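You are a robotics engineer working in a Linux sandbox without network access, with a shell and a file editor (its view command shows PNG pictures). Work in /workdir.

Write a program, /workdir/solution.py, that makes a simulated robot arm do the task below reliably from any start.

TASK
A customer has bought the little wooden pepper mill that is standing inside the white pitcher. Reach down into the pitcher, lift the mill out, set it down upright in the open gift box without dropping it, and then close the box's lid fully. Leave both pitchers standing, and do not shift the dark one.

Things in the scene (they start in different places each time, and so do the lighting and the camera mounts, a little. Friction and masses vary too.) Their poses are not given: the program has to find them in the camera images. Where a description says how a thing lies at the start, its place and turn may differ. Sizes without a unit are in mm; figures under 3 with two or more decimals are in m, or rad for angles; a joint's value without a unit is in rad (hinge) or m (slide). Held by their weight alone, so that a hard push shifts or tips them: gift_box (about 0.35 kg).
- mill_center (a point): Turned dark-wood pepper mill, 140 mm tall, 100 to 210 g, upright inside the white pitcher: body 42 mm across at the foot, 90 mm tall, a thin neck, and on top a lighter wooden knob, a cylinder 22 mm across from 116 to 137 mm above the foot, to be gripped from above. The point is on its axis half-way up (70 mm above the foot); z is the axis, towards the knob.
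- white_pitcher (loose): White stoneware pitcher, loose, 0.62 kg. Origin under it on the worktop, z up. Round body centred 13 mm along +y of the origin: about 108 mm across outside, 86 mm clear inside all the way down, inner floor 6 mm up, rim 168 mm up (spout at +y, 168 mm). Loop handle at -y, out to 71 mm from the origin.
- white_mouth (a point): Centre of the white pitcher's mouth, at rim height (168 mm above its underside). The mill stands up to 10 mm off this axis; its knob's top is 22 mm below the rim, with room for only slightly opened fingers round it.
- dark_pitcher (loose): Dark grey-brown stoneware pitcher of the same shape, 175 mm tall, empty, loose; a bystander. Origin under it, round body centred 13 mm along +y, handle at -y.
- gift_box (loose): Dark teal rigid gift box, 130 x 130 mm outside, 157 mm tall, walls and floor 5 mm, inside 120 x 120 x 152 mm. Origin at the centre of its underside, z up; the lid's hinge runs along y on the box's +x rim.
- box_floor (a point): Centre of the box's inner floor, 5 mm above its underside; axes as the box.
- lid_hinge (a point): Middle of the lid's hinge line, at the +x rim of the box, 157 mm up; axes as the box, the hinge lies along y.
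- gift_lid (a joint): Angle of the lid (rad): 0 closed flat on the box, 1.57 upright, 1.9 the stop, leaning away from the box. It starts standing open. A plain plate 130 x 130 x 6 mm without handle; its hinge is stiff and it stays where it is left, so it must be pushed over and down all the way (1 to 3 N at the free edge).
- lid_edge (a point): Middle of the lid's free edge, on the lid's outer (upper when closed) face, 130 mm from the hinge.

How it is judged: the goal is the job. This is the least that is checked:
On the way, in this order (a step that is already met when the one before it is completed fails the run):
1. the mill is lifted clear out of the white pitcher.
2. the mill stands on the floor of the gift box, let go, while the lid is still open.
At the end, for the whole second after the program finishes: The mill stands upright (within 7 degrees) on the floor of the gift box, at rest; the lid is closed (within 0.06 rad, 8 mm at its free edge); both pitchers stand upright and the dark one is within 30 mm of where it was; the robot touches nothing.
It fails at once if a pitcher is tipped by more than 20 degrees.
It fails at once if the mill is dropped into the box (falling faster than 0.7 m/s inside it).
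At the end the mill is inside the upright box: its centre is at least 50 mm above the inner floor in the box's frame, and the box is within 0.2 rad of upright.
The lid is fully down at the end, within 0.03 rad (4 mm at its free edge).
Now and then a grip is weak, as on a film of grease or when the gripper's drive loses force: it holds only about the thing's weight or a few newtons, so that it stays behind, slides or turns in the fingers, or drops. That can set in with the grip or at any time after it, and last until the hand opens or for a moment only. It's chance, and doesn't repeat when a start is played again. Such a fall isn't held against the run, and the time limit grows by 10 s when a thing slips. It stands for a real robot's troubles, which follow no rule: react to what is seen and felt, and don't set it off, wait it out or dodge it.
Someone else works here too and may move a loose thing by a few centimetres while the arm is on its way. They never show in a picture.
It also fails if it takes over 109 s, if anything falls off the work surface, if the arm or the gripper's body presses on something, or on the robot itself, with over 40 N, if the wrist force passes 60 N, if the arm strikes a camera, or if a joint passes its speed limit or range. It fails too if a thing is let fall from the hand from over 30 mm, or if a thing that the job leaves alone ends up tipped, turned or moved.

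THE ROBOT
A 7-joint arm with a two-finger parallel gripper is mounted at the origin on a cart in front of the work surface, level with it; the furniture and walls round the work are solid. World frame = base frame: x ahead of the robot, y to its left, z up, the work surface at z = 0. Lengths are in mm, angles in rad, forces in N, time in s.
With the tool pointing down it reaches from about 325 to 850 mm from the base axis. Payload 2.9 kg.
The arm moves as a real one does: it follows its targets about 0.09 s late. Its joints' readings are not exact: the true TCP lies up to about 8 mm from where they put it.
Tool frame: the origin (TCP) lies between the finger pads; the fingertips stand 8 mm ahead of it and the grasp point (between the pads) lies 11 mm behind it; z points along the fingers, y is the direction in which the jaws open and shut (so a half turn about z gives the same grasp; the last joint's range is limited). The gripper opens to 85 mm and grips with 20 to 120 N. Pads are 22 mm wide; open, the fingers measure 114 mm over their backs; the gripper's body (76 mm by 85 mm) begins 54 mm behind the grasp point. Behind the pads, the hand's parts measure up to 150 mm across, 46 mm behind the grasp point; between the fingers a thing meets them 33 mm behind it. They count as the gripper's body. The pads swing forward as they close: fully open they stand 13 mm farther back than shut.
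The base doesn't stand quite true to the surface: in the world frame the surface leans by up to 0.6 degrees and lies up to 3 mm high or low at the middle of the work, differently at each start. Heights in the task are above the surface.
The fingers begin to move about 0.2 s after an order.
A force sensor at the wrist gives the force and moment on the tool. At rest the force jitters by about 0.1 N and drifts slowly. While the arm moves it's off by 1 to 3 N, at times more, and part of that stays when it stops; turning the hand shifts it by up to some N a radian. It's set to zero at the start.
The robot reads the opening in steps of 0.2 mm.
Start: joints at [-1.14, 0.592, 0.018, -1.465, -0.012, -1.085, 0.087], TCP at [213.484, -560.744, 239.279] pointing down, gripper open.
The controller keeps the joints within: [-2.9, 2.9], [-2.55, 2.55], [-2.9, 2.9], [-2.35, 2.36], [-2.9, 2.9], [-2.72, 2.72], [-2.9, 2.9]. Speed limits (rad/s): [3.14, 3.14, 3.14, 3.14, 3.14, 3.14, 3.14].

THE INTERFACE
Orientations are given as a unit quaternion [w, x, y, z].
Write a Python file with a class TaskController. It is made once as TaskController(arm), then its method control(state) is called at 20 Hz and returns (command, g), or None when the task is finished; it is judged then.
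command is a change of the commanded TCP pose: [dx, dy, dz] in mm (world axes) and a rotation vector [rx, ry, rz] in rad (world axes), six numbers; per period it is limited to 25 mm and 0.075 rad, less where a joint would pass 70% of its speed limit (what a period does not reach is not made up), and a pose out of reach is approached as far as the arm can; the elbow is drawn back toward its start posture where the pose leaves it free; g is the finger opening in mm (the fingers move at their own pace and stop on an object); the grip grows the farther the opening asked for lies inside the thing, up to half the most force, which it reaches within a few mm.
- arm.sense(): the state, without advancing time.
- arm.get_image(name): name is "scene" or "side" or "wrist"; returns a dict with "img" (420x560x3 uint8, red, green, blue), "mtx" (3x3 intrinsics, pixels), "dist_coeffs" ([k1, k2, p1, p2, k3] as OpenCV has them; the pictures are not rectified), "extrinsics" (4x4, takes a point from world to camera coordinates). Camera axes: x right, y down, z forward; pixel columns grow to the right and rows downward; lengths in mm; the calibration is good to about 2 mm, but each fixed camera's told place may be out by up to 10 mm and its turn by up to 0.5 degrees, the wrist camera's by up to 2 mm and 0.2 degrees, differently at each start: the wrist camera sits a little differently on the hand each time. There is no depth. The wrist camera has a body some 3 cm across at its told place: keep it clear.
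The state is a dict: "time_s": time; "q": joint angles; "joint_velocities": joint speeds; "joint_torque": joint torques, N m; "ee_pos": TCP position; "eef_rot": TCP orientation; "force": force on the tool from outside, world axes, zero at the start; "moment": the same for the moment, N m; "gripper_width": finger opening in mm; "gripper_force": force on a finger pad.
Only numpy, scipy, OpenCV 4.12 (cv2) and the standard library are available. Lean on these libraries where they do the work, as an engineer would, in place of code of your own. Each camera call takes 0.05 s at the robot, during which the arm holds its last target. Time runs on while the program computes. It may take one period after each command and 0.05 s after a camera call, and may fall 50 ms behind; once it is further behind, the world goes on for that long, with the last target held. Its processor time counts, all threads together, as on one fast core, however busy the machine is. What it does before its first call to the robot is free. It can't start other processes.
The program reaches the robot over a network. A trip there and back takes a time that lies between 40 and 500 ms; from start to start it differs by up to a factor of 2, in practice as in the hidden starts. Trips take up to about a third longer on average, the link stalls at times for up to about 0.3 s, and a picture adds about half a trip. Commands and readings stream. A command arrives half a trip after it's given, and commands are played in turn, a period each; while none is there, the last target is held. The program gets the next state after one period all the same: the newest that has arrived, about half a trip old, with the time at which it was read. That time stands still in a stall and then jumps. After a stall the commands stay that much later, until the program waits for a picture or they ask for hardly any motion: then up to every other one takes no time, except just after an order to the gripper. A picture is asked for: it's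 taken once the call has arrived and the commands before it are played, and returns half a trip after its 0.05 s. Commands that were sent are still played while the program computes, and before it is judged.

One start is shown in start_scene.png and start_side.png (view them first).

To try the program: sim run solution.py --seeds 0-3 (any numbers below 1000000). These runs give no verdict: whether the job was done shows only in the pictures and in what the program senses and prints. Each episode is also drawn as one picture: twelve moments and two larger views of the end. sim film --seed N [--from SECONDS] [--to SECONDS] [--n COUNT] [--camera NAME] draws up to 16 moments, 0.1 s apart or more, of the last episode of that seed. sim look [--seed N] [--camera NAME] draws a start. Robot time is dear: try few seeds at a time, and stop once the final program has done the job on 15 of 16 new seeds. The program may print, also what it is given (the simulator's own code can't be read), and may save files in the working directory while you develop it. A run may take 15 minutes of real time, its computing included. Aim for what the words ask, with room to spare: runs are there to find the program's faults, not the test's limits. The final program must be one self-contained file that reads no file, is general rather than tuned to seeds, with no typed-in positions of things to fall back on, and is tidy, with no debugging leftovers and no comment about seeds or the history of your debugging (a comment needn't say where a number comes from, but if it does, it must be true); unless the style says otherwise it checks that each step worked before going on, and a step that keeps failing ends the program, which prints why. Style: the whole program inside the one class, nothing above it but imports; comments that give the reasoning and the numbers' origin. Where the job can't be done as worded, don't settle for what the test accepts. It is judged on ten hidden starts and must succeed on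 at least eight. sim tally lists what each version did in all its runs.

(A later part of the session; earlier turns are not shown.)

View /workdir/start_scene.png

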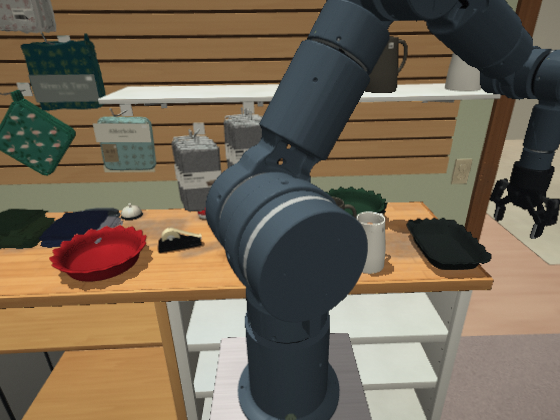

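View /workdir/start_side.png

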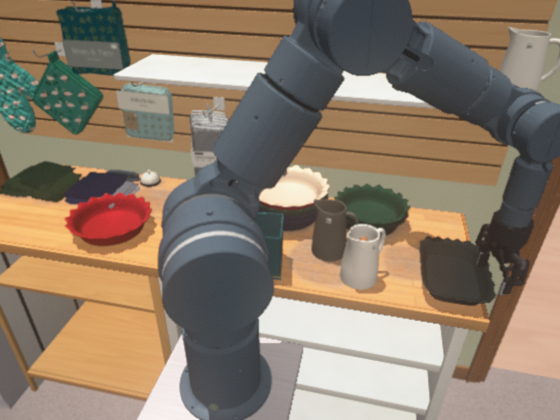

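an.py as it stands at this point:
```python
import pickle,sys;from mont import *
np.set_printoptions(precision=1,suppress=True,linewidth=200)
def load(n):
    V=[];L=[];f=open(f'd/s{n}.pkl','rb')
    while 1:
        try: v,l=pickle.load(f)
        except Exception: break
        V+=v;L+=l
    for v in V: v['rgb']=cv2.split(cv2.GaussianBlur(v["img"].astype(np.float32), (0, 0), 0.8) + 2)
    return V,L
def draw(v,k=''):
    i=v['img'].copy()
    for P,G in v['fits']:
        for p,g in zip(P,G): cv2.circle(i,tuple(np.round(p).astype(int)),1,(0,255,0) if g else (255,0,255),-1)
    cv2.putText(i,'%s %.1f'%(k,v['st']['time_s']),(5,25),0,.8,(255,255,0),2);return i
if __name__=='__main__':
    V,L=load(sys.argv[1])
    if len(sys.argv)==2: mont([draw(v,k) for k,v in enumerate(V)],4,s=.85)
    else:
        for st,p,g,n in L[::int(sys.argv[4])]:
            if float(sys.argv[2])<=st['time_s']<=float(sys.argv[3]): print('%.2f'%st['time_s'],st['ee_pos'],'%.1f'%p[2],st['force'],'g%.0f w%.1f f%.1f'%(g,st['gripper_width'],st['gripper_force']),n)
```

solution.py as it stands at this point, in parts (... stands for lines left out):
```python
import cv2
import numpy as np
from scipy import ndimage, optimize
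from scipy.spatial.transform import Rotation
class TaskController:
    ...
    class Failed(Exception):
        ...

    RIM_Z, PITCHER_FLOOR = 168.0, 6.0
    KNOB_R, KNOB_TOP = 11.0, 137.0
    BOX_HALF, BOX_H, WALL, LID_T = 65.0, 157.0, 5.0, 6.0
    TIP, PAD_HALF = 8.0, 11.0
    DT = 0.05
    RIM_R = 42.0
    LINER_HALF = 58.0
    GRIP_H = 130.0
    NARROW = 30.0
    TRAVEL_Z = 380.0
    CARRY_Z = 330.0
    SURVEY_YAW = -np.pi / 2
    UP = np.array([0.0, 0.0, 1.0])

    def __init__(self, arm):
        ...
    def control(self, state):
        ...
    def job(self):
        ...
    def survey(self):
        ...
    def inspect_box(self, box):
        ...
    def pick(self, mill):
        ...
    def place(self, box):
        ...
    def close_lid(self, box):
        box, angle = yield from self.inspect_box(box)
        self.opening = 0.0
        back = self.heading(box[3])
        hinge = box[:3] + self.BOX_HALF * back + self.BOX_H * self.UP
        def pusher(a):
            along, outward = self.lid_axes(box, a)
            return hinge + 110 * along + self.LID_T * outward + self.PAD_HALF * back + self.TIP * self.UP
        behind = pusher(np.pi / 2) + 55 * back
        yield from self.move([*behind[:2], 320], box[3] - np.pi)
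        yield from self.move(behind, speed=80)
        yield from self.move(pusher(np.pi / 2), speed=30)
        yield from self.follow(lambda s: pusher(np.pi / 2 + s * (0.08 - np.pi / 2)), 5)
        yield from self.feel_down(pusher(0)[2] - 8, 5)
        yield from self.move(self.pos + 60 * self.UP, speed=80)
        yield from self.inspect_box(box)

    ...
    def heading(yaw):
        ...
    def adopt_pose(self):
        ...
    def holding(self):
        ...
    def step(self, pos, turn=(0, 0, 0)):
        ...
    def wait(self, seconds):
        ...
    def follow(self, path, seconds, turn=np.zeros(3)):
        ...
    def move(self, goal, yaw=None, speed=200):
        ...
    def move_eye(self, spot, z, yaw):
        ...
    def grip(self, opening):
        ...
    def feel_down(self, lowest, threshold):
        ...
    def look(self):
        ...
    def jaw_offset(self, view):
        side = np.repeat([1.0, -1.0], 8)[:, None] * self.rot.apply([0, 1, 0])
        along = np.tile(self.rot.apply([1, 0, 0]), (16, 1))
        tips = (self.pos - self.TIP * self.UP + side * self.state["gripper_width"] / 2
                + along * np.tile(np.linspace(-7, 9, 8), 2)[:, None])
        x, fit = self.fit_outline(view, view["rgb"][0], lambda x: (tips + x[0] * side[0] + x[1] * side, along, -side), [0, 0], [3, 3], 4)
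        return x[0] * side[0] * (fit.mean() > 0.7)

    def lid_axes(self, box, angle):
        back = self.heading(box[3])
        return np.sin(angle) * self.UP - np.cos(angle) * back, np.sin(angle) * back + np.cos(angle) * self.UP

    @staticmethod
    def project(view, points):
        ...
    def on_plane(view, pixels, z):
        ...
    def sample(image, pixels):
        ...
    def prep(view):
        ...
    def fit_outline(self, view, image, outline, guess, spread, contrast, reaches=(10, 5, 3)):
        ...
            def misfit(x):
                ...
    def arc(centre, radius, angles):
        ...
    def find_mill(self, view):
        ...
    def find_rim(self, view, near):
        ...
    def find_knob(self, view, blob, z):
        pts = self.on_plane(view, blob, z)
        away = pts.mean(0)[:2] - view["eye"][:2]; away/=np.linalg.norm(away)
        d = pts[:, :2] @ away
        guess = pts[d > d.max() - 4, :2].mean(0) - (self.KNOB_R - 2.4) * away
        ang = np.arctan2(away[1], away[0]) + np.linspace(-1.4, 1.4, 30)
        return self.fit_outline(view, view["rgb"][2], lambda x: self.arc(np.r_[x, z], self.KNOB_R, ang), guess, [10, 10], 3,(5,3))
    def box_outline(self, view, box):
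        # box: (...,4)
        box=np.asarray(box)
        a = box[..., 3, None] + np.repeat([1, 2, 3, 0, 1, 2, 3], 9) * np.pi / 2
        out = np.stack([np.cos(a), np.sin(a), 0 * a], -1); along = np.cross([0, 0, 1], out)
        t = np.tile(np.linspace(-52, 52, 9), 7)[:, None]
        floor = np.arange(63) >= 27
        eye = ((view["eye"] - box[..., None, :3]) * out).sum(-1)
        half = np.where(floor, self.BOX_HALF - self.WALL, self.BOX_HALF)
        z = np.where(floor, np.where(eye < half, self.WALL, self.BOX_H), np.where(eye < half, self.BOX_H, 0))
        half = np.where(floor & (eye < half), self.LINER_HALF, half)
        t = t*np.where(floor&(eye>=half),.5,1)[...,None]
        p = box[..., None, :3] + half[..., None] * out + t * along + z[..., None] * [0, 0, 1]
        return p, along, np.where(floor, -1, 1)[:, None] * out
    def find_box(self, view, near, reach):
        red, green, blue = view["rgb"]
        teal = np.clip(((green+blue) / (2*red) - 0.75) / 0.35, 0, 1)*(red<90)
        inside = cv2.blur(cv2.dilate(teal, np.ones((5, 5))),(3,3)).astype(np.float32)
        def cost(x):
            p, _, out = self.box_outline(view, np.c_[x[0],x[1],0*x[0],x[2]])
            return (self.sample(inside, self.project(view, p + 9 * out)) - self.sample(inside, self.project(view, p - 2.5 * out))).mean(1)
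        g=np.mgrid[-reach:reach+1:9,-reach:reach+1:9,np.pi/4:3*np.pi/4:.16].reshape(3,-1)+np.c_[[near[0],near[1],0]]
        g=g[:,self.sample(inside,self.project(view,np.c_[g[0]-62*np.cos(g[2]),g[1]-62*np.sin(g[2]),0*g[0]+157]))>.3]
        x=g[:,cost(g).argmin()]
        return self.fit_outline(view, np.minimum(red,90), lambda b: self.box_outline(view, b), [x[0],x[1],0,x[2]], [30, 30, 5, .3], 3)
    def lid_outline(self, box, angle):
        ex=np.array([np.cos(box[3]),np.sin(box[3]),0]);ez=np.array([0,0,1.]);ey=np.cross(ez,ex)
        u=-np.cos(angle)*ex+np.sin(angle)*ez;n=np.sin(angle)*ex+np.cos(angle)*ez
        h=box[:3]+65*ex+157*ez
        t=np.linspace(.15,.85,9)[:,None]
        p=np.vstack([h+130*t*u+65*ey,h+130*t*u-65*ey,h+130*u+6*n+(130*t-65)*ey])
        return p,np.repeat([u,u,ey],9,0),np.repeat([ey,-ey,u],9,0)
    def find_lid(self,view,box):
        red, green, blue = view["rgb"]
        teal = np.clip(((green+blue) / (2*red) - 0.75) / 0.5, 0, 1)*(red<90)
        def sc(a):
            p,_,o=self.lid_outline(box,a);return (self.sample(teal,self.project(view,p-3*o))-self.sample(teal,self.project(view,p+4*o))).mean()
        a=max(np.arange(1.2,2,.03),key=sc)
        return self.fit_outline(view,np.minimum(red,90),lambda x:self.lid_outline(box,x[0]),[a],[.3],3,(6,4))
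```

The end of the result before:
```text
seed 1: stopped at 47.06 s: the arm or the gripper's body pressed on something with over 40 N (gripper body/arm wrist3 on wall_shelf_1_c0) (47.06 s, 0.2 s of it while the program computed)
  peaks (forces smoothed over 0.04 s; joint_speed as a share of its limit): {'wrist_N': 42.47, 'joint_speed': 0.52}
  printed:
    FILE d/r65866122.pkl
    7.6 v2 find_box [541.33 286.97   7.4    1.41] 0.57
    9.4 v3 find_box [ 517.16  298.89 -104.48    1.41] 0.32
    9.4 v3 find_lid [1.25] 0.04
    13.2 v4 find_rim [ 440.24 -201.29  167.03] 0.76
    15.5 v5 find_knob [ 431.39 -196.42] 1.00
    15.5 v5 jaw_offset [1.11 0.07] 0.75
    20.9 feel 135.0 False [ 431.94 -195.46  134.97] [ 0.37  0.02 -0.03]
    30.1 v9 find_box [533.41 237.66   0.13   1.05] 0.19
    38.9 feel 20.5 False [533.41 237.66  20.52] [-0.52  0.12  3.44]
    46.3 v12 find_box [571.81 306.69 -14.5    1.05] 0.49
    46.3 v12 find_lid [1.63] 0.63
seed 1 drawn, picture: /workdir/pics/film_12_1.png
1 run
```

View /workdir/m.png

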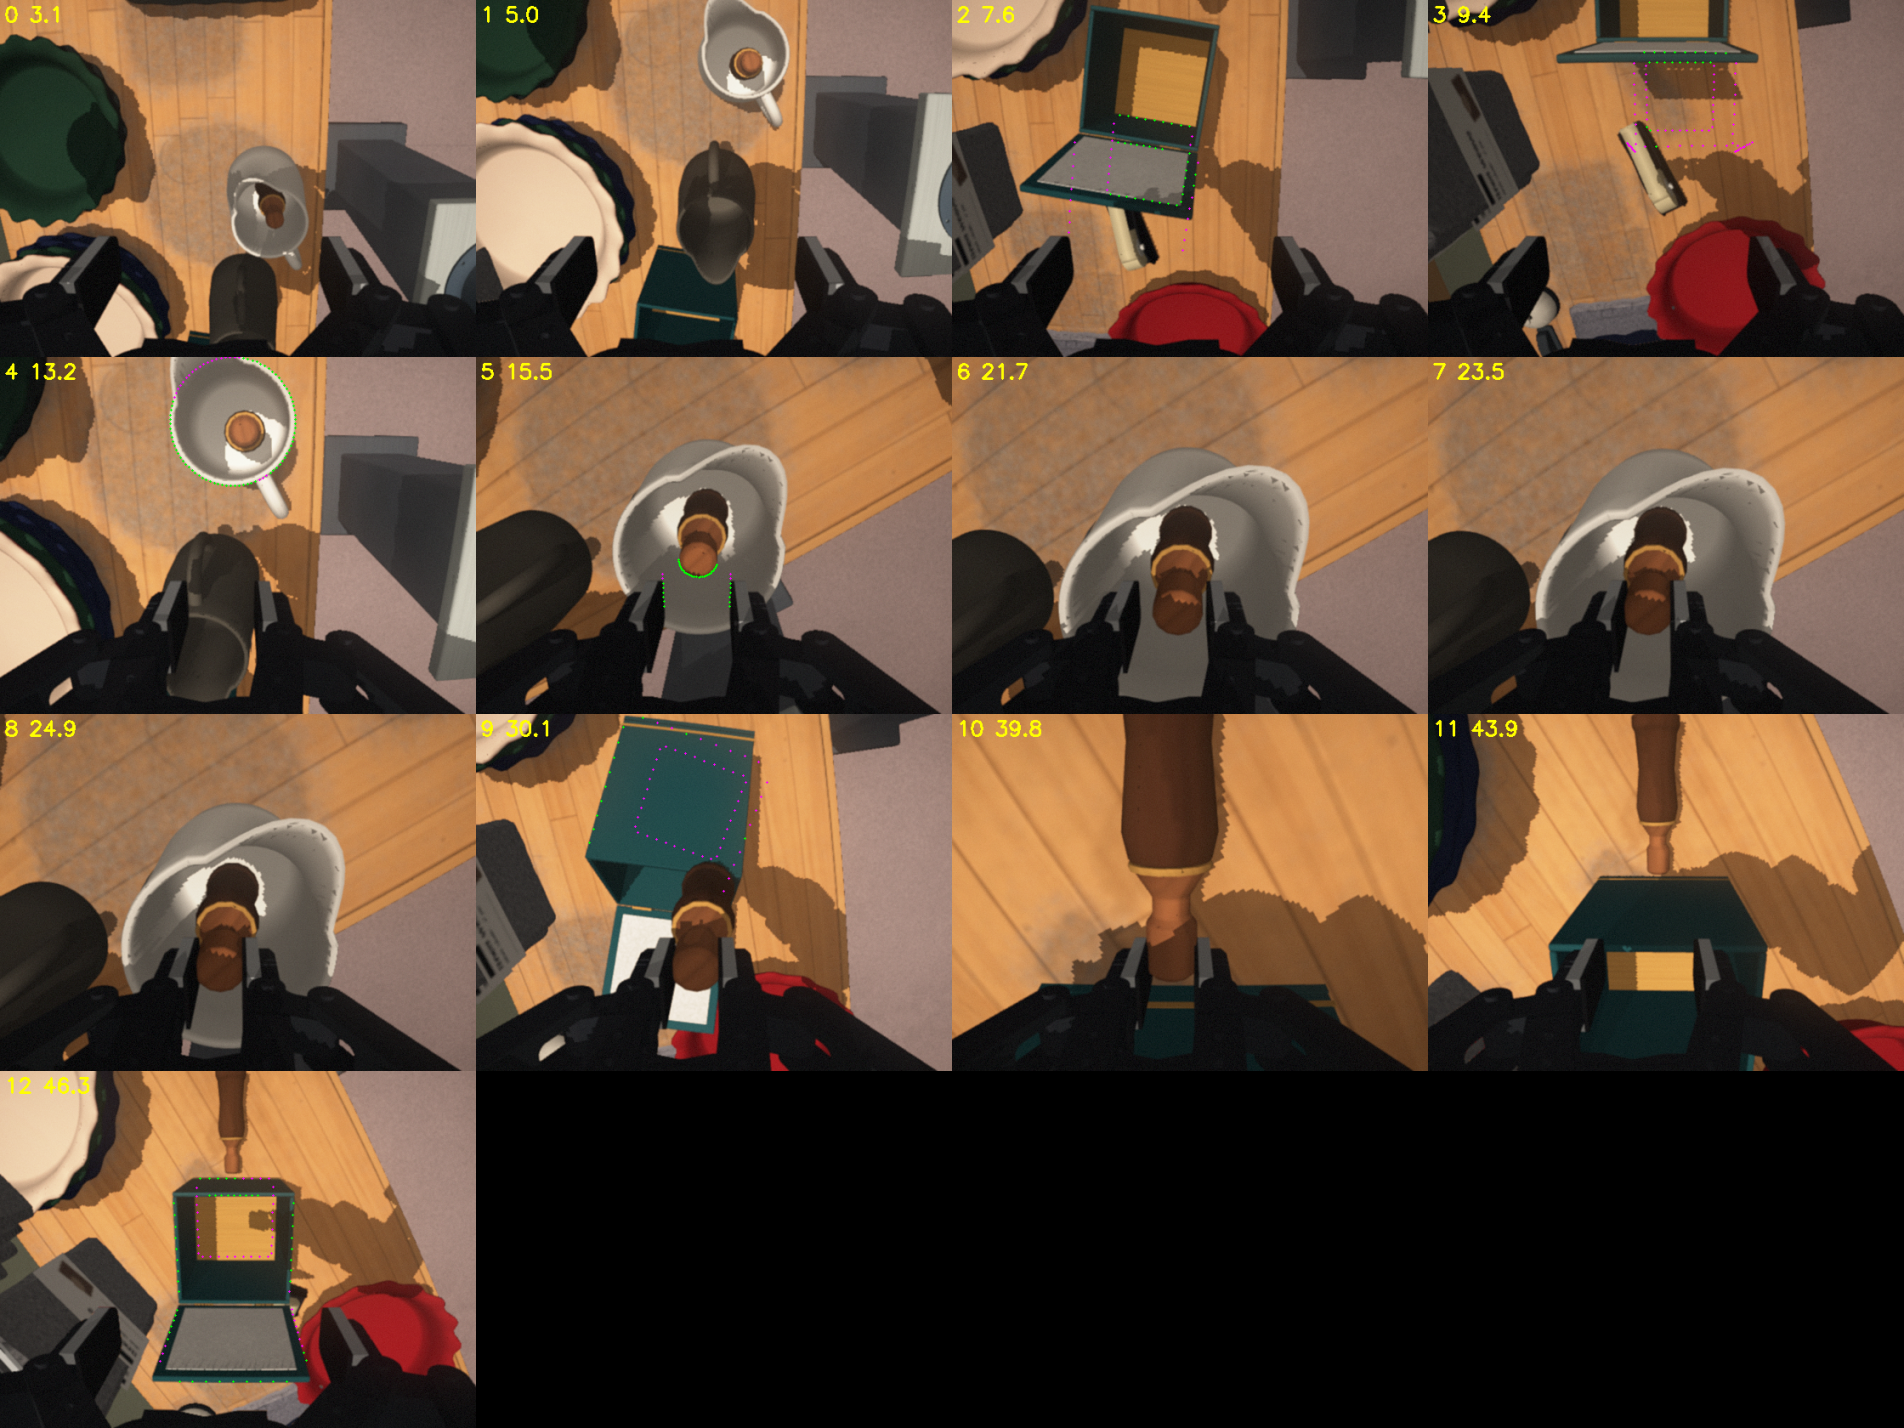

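```bash
cd /workdir; python3 an.py 1 16 28.5 4; python3 an.py 1 46.3 48 1; cp d/s1.pkl d/s1a.pkl; python3 -c "
from an import *
V,L=load(1)
mont([V[k]['img'][150:420,130:400] for k in (5,6,7,10)],2,s=3)
v=V[2]['img'];print(v[20,200],v[80,170],v[60,305],v[100,250],v[60,205],v[200,200],v[200,380])
"
```

View /workdir/m.png

```text
16.13 [ 434. -195.  190.] 178.5 [ 0.1  0.4 -0. ] g30 w29.9 f0.0 pick/move/follow
16.35 [ 432.5 -194.6  188.1] 164.6 [0.  0.3 0.2] g30 w29.9 f0.0 pick/move/follow
16.55 [ 436.8 -196.   180. ] 152.5 [ 0.1  0.7 -0.2] g30 w29.9 f0.0 pick/move/follow
16.70 [ 436.4 -195.9  168.8] 147.3 [ 0.5  0.7 -0.1] g30 w29.9 f0.0 pick/move/follow
16.93 [ 433.9 -195.   153.2] 147.0 [0.9 0.6 0.1] g30 w29.9 f0.0 pick/feel_down/wait
17.13 [ 433.5 -195.   147.7] 147.0 [0.3 0.9 0. ] g30 w29.9 f0.0 pick/feel_down/wait
17.33 [ 432.8 -194.7  147.7] 147.0 [ 0.2  0.7 -0.2] g30 w29.9 f0.0 pick/feel_down/wait
17.52 [ 432.  -194.5  147.3] 147.0 [ 0.8  0.7 -0.1] g30 w29.9 f0.0 pick/feel_down/wait
17.71 [ 430.9 -194.2  146.6] 147.0 [ 0.5  1.  -0.3] g30 w29.9 f0.0 pick/feel_down
17.91 [ 432.5 -194.7  147.1] 146.2 [0.7 0.8 0. ] g30 w29.9 f0.0 pick/feel_down
18.12 [ 433.7 -195.1  147.5] 145.4 [0.3 0.6 0.1] g30 w29.9 f0.0 pick/feel_down
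18.33 [ 433.8 -195.1  147.1] 144.6 [0.6 0.4 0. ] g30 w29.9 f0.0 pick/feel_down
18.55 [ 433.3 -194.9  146.2] 143.8 [0.2 0.6 0.2] g30 w29.9 f0.0 pick/feel_down
18.68 [ 433.1 -194.8  145.7] 143.2 [ 0.5  0.3 -0. ] g30 w29.9 f0.0 pick/feel_down
18.95 [ 432.4 -194.5  144.7] 142.4 [ 0.7  0.3 -0.1] g30 w29.9 f0.0 pick/feel_down
19.14 [ 432.4 -194.5  143.9] 141.6 [ 0.3 -0.  -0.1] g30 w29.9 f0.0 pick/feel_down
19.31 [ 433.2 -194.8  143.4] 140.8 [0.8 0.3 0.1] g30 w29.9 f0.0 pick/feel_down
19.55 [ 433.3 -194.9  142.4] 140.0 [ 0.6  0.4 -0.1] g30 w29.9 f0.0 pick/feel_down
19.74 [ 433.3 -194.9  141.6] 139.2 [0.2 0.2 0.1] g30 w29.9 f0.0 pick/feel_down
19.95 [ 433.4 -194.9  140.9] 138.4 [ 0.4  0.4 -0.1] g30 w29.9 f0.0 pick/feel_down
20.13 [ 433.4 -194.9  140.1] 137.6 [0.2 0.5 0. ] g30 w29.9 f0.0 pick/feel_down
20.27 [ 433.4 -194.9  139.5] 137.0 [ 0.4  0.7 -0. ] g30 w29.9 f0.0 pick/feel_down
20.55 [ 433.4 -194.9  138.5] 136.2 [ 0.5  0.4 -0. ] g30 w29.9 f0.0 pick/feel_down
20.74 [ 433.4 -194.9  137.8] 135.4 [0.4 0.3 0.2] g30 w29.9 f0.0 pick/feel_down
20.91 [ 433.4 -195.   137.2] 135.0 [ 0.2  0.1 -0. ] g30 w29.9 f0.0 pick/look/wait
21.12 [ 433.4 -194.9  136.3] 135.0 [0.5 0.4 0.1] g30 w29.9 f0.0 pick/look/wait
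21.84 [ 433.5 -195.   135.7] 135.7 [0.4 0.7 0.2] g0 w29.9 f0.0 pick/grip/wait
22.03 [ 433.5 -195.   135.7] 135.7 [0.5 0.7 0. ] g0 w29.9 f0.0 pick/grip/wait
22.24 [ 433.5 -195.1  135.7] 135.7 [0.7 0.4 0.3] g0 w25.3 f0.0 pick/grip/wait
22.44 [ 433.2 -195.2  136. ] 135.7 [ 0.2 -0.1  3. ] g0 w19.1 f58.7 pick/grip/wait
22.64 [ 434.2 -195.4  135.9] 135.7 [-0.8 -0.   8.3] g0 w19.1 f59.4 pick/grip/wait
22.82 [ 434.2 -195.4  135.9] 135.7 [-0.3  0.3  7.6] g0 w19.1 f59.4 pick/look/wait
23.02 [ 434.2 -195.4  135.9] 135.7 [-0.5  0.3  7.9] g0 w19.1 f59.4 pick/look/wait
23.63 [ 434.3 -195.4  135.9] 139.7 [-0.5  0.3  7.9] g0 w19.1 f59.4 pick/move/follow
23.87 [ 434.3 -195.4  135.9] 148.9 [-0.5  0.4  8. ] g0 w19.1 f59.4 pick/move/follow
24.05 [ 435.4 -195.6  136.1] 150.9 [ 0.7  0.6 -1.7] g0 w19.1 f58.6 pick/look/wait
24.27 [ 433.3 -193.7  144.9] 150.9 [ 0.9  0.4 -0.4] g0 w19.1 f58.7 pick/look/wait
24.96 [ 433.6 -194.7  150.5] 151.6 [ 0.8  0.9 -1.2] g0 w19.1 f58.7 pick/move/follow
25.12 [ 433.5 -194.8  150.5] 162.3 [ 0.7  1.  -1.4] g0 w19.1 f58.7 pick/move/follow
25.32 [ 432.8 -195.   151. ] 165.5 [ 0.5  1.2 -1.6] g0 w19.1 f58.7 pick/move/follow
25.56 [ 441.  -198.6  164.7] 172.5 [ 1.2  0.8 -1.2] g0 w19.1 f58.7 pick/move/follow
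25.75 [ 440.7 -201.1  166.8] 197.2 [ 0.8  0.8 -1.7] g0 w19.1 f58.7 pick/move/follow
25.93 [ 438.6 -201.1  170.3] 236.8 [ 0.5  0.9 -1.1] g0 w19.1 f58.7 pick/move/follow
26.13 [ 439.2 -201.   188. ] 279.8 [-0.2  0.2 -2.3] g0 w19.1 f58.7 pick/move/follow
26.35 [ 439.  -202.9  229.2] 313.0 [ 0.6 -0.4 -2.1] g0 w19.1 f58.7 pick/move/follow
26.56 [ 438.8 -203.9  275.4] 328.3 [-0.6  0.5 -2.2] g0 w19.1 f58.7 pick/move/follow
26.69 [ 438.4 -204.4  301.3] 330.0 [-0.6  0.3 -0.3] g0 w19.1 f58.7 place/move/follow
26.91 [ 437.7 -205.1  327.1] 330.0 [ 0.1  0.5 -0. ] g0 w19.1 f58.7 place/move/follow
27.14 [ 438.8 -202.9  330.5] 330.0 [ 0.5  0.4 -1.3] g0 w19.1 f58.7 place/move/follow
27.35 [ 439.9 -200.8  330.4] 330.0 [ 0.1  0.4 -1.1] g0 w19.1 f58.7 place/move/follow
27.53 [ 445.5 -188.6  332. ] 330.0 [ 1.4 -0.5 -0.3] g0 w19.1 f58.7 place/move/follow
27.76 [ 450.3 -152.   332.2] 330.0 [-0.1 -0.7 -1.5] g0 w19.1 f58.7 place/move/follow
27.91 [ 455.  -115.5  332.3] 330.0 [-0.3 -0.6 -1.5] g0 w19.1 f58.7 place/move/follow
28.14 [464.2 -45.  332.7] 330.0 [ 1.9  1.2 -0.2] g0 w19.1 f58.7 place/move/follow
28.34 [470.7  19.2 334.5] 330.0 [ 1.5 -0.8 -1. ] g0 w19.1 f58.7 place/move/follow
46.33 [554.9 271.  381.3] 380.9 [-27.6   1.   -3.2] g0 w85.0 f0.0 close_lid/move/follow
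46.38 [554.9 271.  381.3] 380.0 [-27.5   1.1  -3.9] g0 w85.0 f0.0 close_lid/move/follow
46.42 [555.  271.  381.4] 378.3 [-27.3   1.4  -3.9] g0 w85.0 f0.0 close_lid/move/follow
46.48 [554.9 271.1 381.3] 375.8 [-27.3   1.   -3.7] g0 w85.0 f0.0 close_lid/move/follow
46.52 [555.  271.  381.3] 372.5 [-27.3   1.1  -3.7] g0 w85.0 f0.0 close_lid/move/follow
46.52 [555.  271.  381.3] 368.5 [-27.3   1.1  -3.7] g0 w85.0 f0.0 close_lid/move/follow
46.56 [555.  271.1 381.3] 363.9 [-27.3   1.   -3.9] g0 w85.0 f0.0 close_lid/move/follow
46.61 [554.9 271.1 381.3] 358.8 [-27.3   0.7  -3.5] g0 w85.0 f0.0 close_lid/move/follow
46.73 [555.1 271.6 381.4] 353.4 [-37.5  -4.6  -5.6] g0 w84.4 f0.0 close_lid/move/follow
46.78 [555.9 274.7 380.8] 348.0 [-30.6  -1.4 -17.4] g0 w78.4 f0.0 close_lid/move/follow
46.82 [560.8 277.8 379.9] 342.6 [-5.8  3.2 -3.7] g0 w74.0 f0.0 close_lid/move/follow
46.86 [566.9 278.8 379.3] 337.5 [2.1 1.9 0.3] g0 w68.1 f0.0 close_lid/move/follow
46.91 [570.9 279.7 378.7] 332.9 [-2.3 -2.7 -0.6] g0 w61.1 f0.0 close_lid/move/follow
[26 25 19] [24 24 21] [61 77 67] [199 141  69] [97 67 34] [127 118 109] [108  73  46]
```

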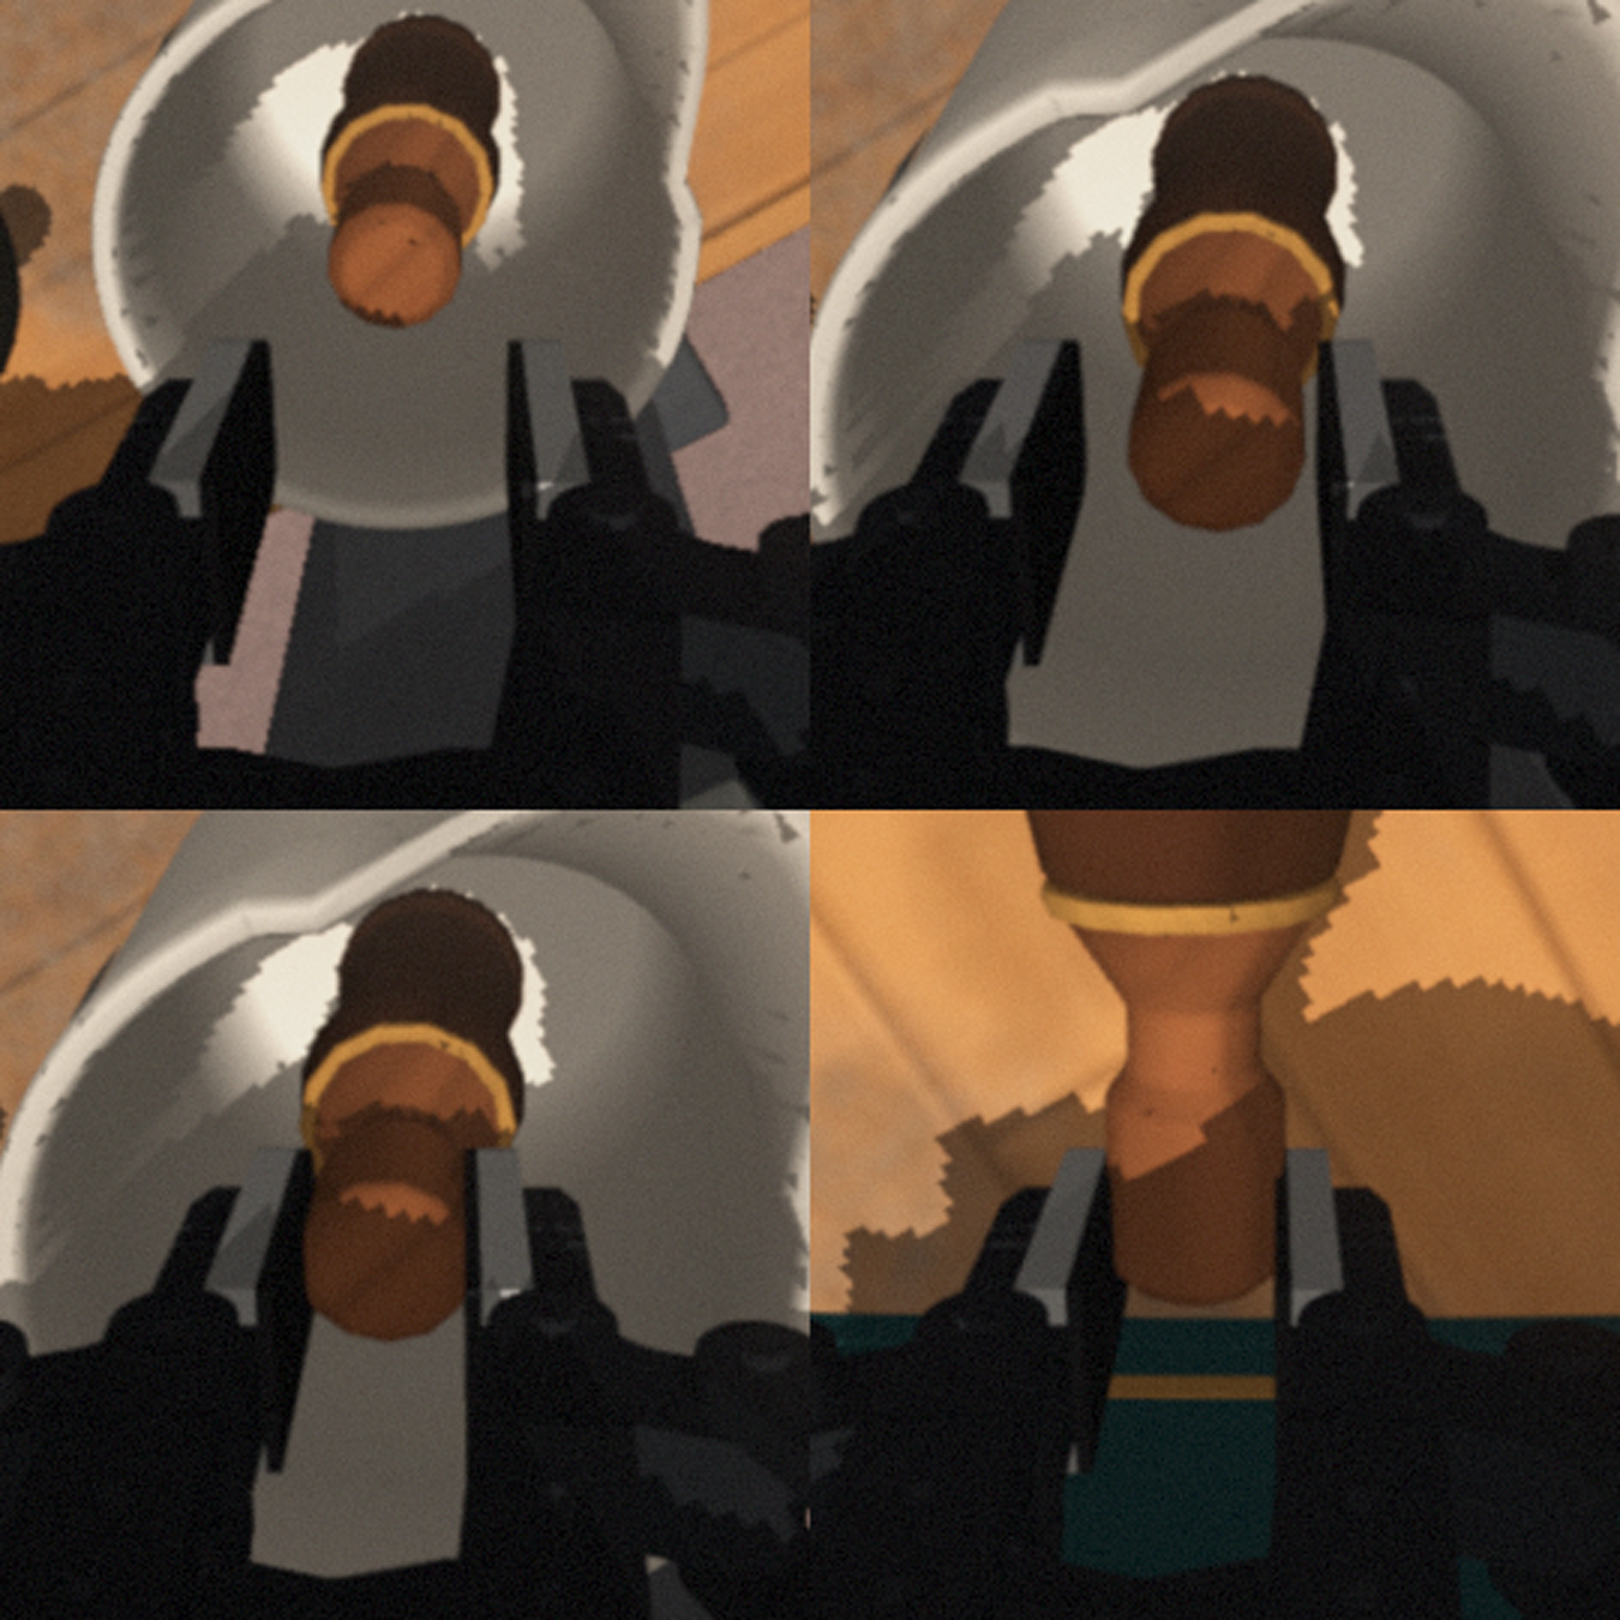

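```bash
cd /workdir; python3 - <<'E'
s=open('solution.py').read()
s=s[:s.index('    def box_outline')]+'''
    def box_outline(self, view, box):
        """Dark-to-bright edges of the box: three outer sides, then the four round the floor."""
        outward = self.heading(box[..., 3, None] + np.repeat([1, 2, 3, 0, 1, 2, 3], 7) * np.pi / 2)
        along = np.cross(self.UP, outward)
        inner = np.arange(49) >= 21
        half = np.where(inner, self.BOX_HALF - self.WALL, self.BOX_HALF)
        within = ((view["eye"] - box[..., None, :3]) * outward).sum(-1) < half
        half = np.where(inner & within, self.LINER_HALF, half)
        height = np.where(inner != within, self.BOX_H, inner * self.WALL)
        offset = np.tile(np.linspace(-50, 50, 7), 7) * np.where(inner & ~within, 0.5, 1)
        points = (box[..., None, :3] + half[..., None] * outward + offset[..., None] * along
                  + height[..., None] * self.UP)
        return points, along, np.where(inner, -1, 1)[:, None] * outward

    def lid_outline(self, box, angle):
        along, outward = (axis[..., None, :] for axis in self.lid_axes(box, angle))
        across = np.cross(along, outward)
        hinge = self.hinge(box)[..., None, :]
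        t = np.linspace(0.15, 0.85, 7)[:, None]
        size = 2 * self.BOX_HALF
        points = [hinge + size * (t * along + across / 2), hinge + size * (t * along - across / 2),
                  hinge + size * (along + (t - 0.5) * across) + self.LID_T / 2 * outward]
        return (np.concatenate(points, -2), np.concatenate([along, along, across], -2).repeat(7, -2),
                np.concatenate([across, -across, along], -2).repeat(7, -2))

    def teal_contrast(self, view, outline):
        red, green, _ = view["rgb"]
        teal = np.clip((green / red - 0.78) / 0.17, 0, 1) * ((red < 45) | (green > 1.15 * red))
        teal = cv2.blur(cv2.dilate(teal, np.ones((5, 5))), (3, 3))
        points, _, outward = outline
        return (self.sample(teal, self.project(view, points - 2.5 * outward))
                - self.sample(teal, self.project(view, points + 9 * outward))).mean(-1)

    def find_box(self, view, near, reach, lid=1.75):
        red, _, blue = view["rgb"]
        grid = np.mgrid[-reach:reach + 1:7, -reach:reach + 1:7, 0:1, -0.78:0.8:0.13].reshape(4, -1).T
        grid += [near[0], near[1], 0, np.pi / 2]
        dark = cv2.erode(red, np.ones((9, 9)))
        for side in (-1, 1):
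            rim = grid[:, :3] + 62 * self.heading(grid[:, 3] + side * np.pi / 2) + self.BOX_H * self.UP
            grid = grid[np.argsort(self.sample(dark, self.project(view, rim)))[:len(grid) // 2]]
        score = self.teal_contrast(view, self.box_outline(view, grid))
        score += 0.5 * self.teal_contrast(view, self.lid_outline(grid, lid))
        fits = [self.fit_outline(view, np.minimum(red, 110), lambda box: self.box_outline(view, box), guess, [30, 30, 4, 0.3], 4)
                for guess in grid[np.argsort(-score)[:3]]]
        return max(fits, key=lambda fit: fit[1].sum())

    def find_lid(self, view, box):
        guess = max(np.arange(1.2, 2, 0.04), key=lambda a: self.teal_contrast(view, self.lid_outline(box, a)))
        return self.fit_outline(view, np.minimum(view["rgb"][0], 110), lambda x: self.lid_outline(box, x[0]), [guess], [0.3], 4, (8, 5))
'''
s=s.replace('''        back = self.heading(box[3])
        return np.sin''','''        back = self.heading(box[..., 3])
        return np.sin''').replace("    def lid_axes",'''    def hinge(self, box):
        return box[..., :3] + self.BOX_HALF * self.heading(box[..., 3]) + self.BOX_H * self.UP

    def lid_axes''')
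open('solution.py','w').write(s)
E
cat > t.py <<'E'
from an import *
import glob,time,solution
np.set_printoptions(precision=2)
s=solution.TaskController.__new__(solution.TaskController)
V=[s.prep(pickle.load(open(f,'rb'))[0][2]) for f in sorted(glob.glob('d/sv*'))]+[load('1a')[0][k] for k in (2,12)]
L=[]
for v in V:
    t=time.process_time();x,g=s.find_box(v,(480,210),133);t=time.process_time()-t;a,h=s.find_lid(v,x);print(x,g[:21].mean(),g[21:].mean(),a,h.mean(),t)
    v['fits']=[(s.project(v,s.box_outline(v,x)[0]),g),(s.project(v,s.lid_outline(x,a[0])[0]),h)];L.append(draw(v))
mont(L,3,s=1.2)
E
python3 t.py
```

View /workdir/m.png

```text
[462.87 231.76  -4.17   1.77] 1.0 0.10714285714285714 [1.77] 0.6666666666666666 0.29288116900000016
[463.16 219.91  -7.24   1.82] 1.0 0.42857142857142855 [1.88] 0.7619047619047619 0.3273556289999999
[522.1  164.87   1.48   1.4 ] 0.6666666666666666 0.5 [1.68] 0.42857142857142855 0.3393876869999999
[477.33 252.62  -9.83   1.82] 1.0 0.17857142857142858 [1.82] 0.6190476190476191 0.31268192699999986
[430.21 283.03  -6.95   1.53] 0.9047619047619048 0.0 [1.31] 0.3333333333333333 0.32546256900000037
[507.65 249.07  -9.08   1.48] 0.9523809523809523 0.32142857142857145 [1.8] 0.8571428571428571 0.34006879700000026
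[522.44 165.     1.27   1.4 ] 0.6666666666666666 0.5 [1.69] 0.5714285714285714 0.33092817799999974
[571.95 307.   -11.87   1.05] 0.9523809523809523 0.25 [1.64] 0.7142857142857143 0.3118264220000002
```

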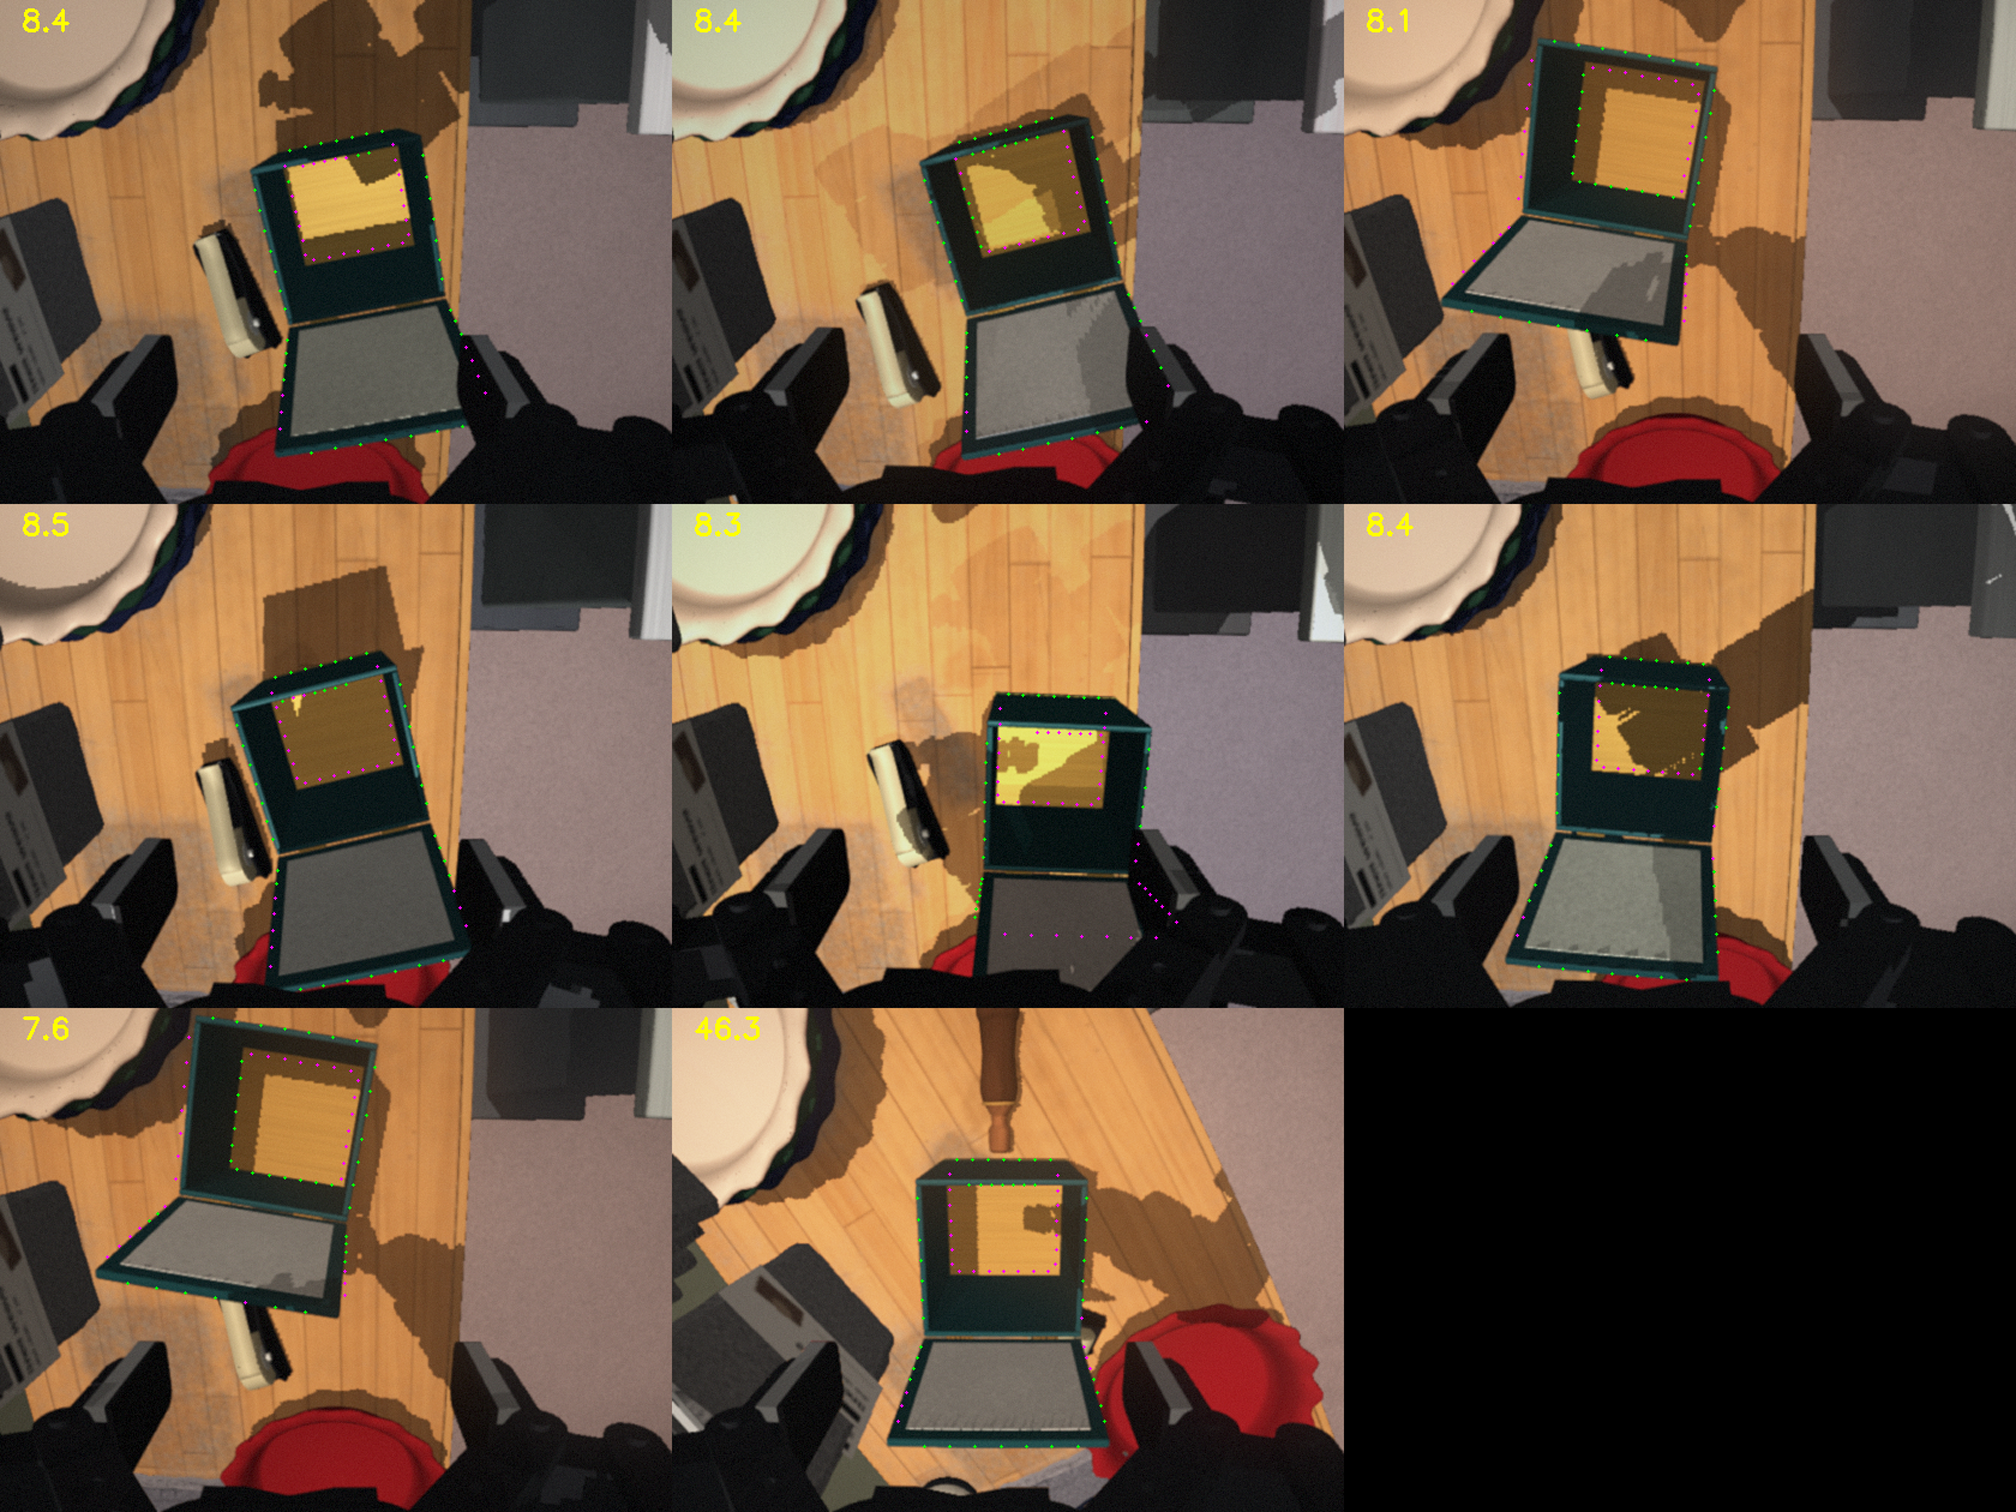

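```bash
cd /workdir; python3 - <<'E'
s=open('solution.py').read()
s=s.replace("        half = np.where(inner & within, self.LINER_HALF, half)\n","").replace("    LINER_HALF = 58.0\n","")
s=s.replace("""        return max(fits, key=lambda fit: fit[1].sum())
""","""        box = max(fits, key=lambda fit: fit[1].sum())[0] * [1, 1, 0, 1]
        return self.fit_outline(view, red ** 2 / 100, lambda box: self.box_outline(view, box), box, [30, 30, 6, 0.3], 3, (3, 2))
""").replace("[30, 30, 4, 0.3], 4)","[30, 30, 1, 0.3], 4, (10, 5))")
open('solution.py','w').write(s)
E
python3 t.py
```

```text
[462.73 230.83   0.18   1.77] 1.0 0.6071428571428571 [1.75] 0.8095238095238095 0.27401770599999997
[461.73 218.87   3.16   1.82] 0.6666666666666666 0.9642857142857143 [1.8] 0.6190476190476191 0.25552287100000015
[520.78 163.34  -4.39   1.4 ] 1.0 1.0 [1.72] 0.6190476190476191 0.2987671650000001
[477.35 251.06  -3.48   1.82] 1.0 0.6785714285714286 [1.78] 0.6190476190476191 0.26895808
[429.9  278.2    6.09   1.53] 0.6666666666666666 0.8571428571428571 [1.25] 0.19047619047619047 0.27879202000000003
[508.57 247.77   0.06   1.48] 0.5714285714285714 0.8928571428571429 [1.85] 0.42857142857142855 0.2674954399999998
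[520.08 162.53  -0.89   1.41] 0.3333333333333333 1.0 [1.72] 0.6190476190476191 0.30867118000000016
[570.8  306.44  -1.78   1.05] 0.47619047619047616 0.9285714285714286 [1.58] 0.6666666666666666 0.30399823399999937
```

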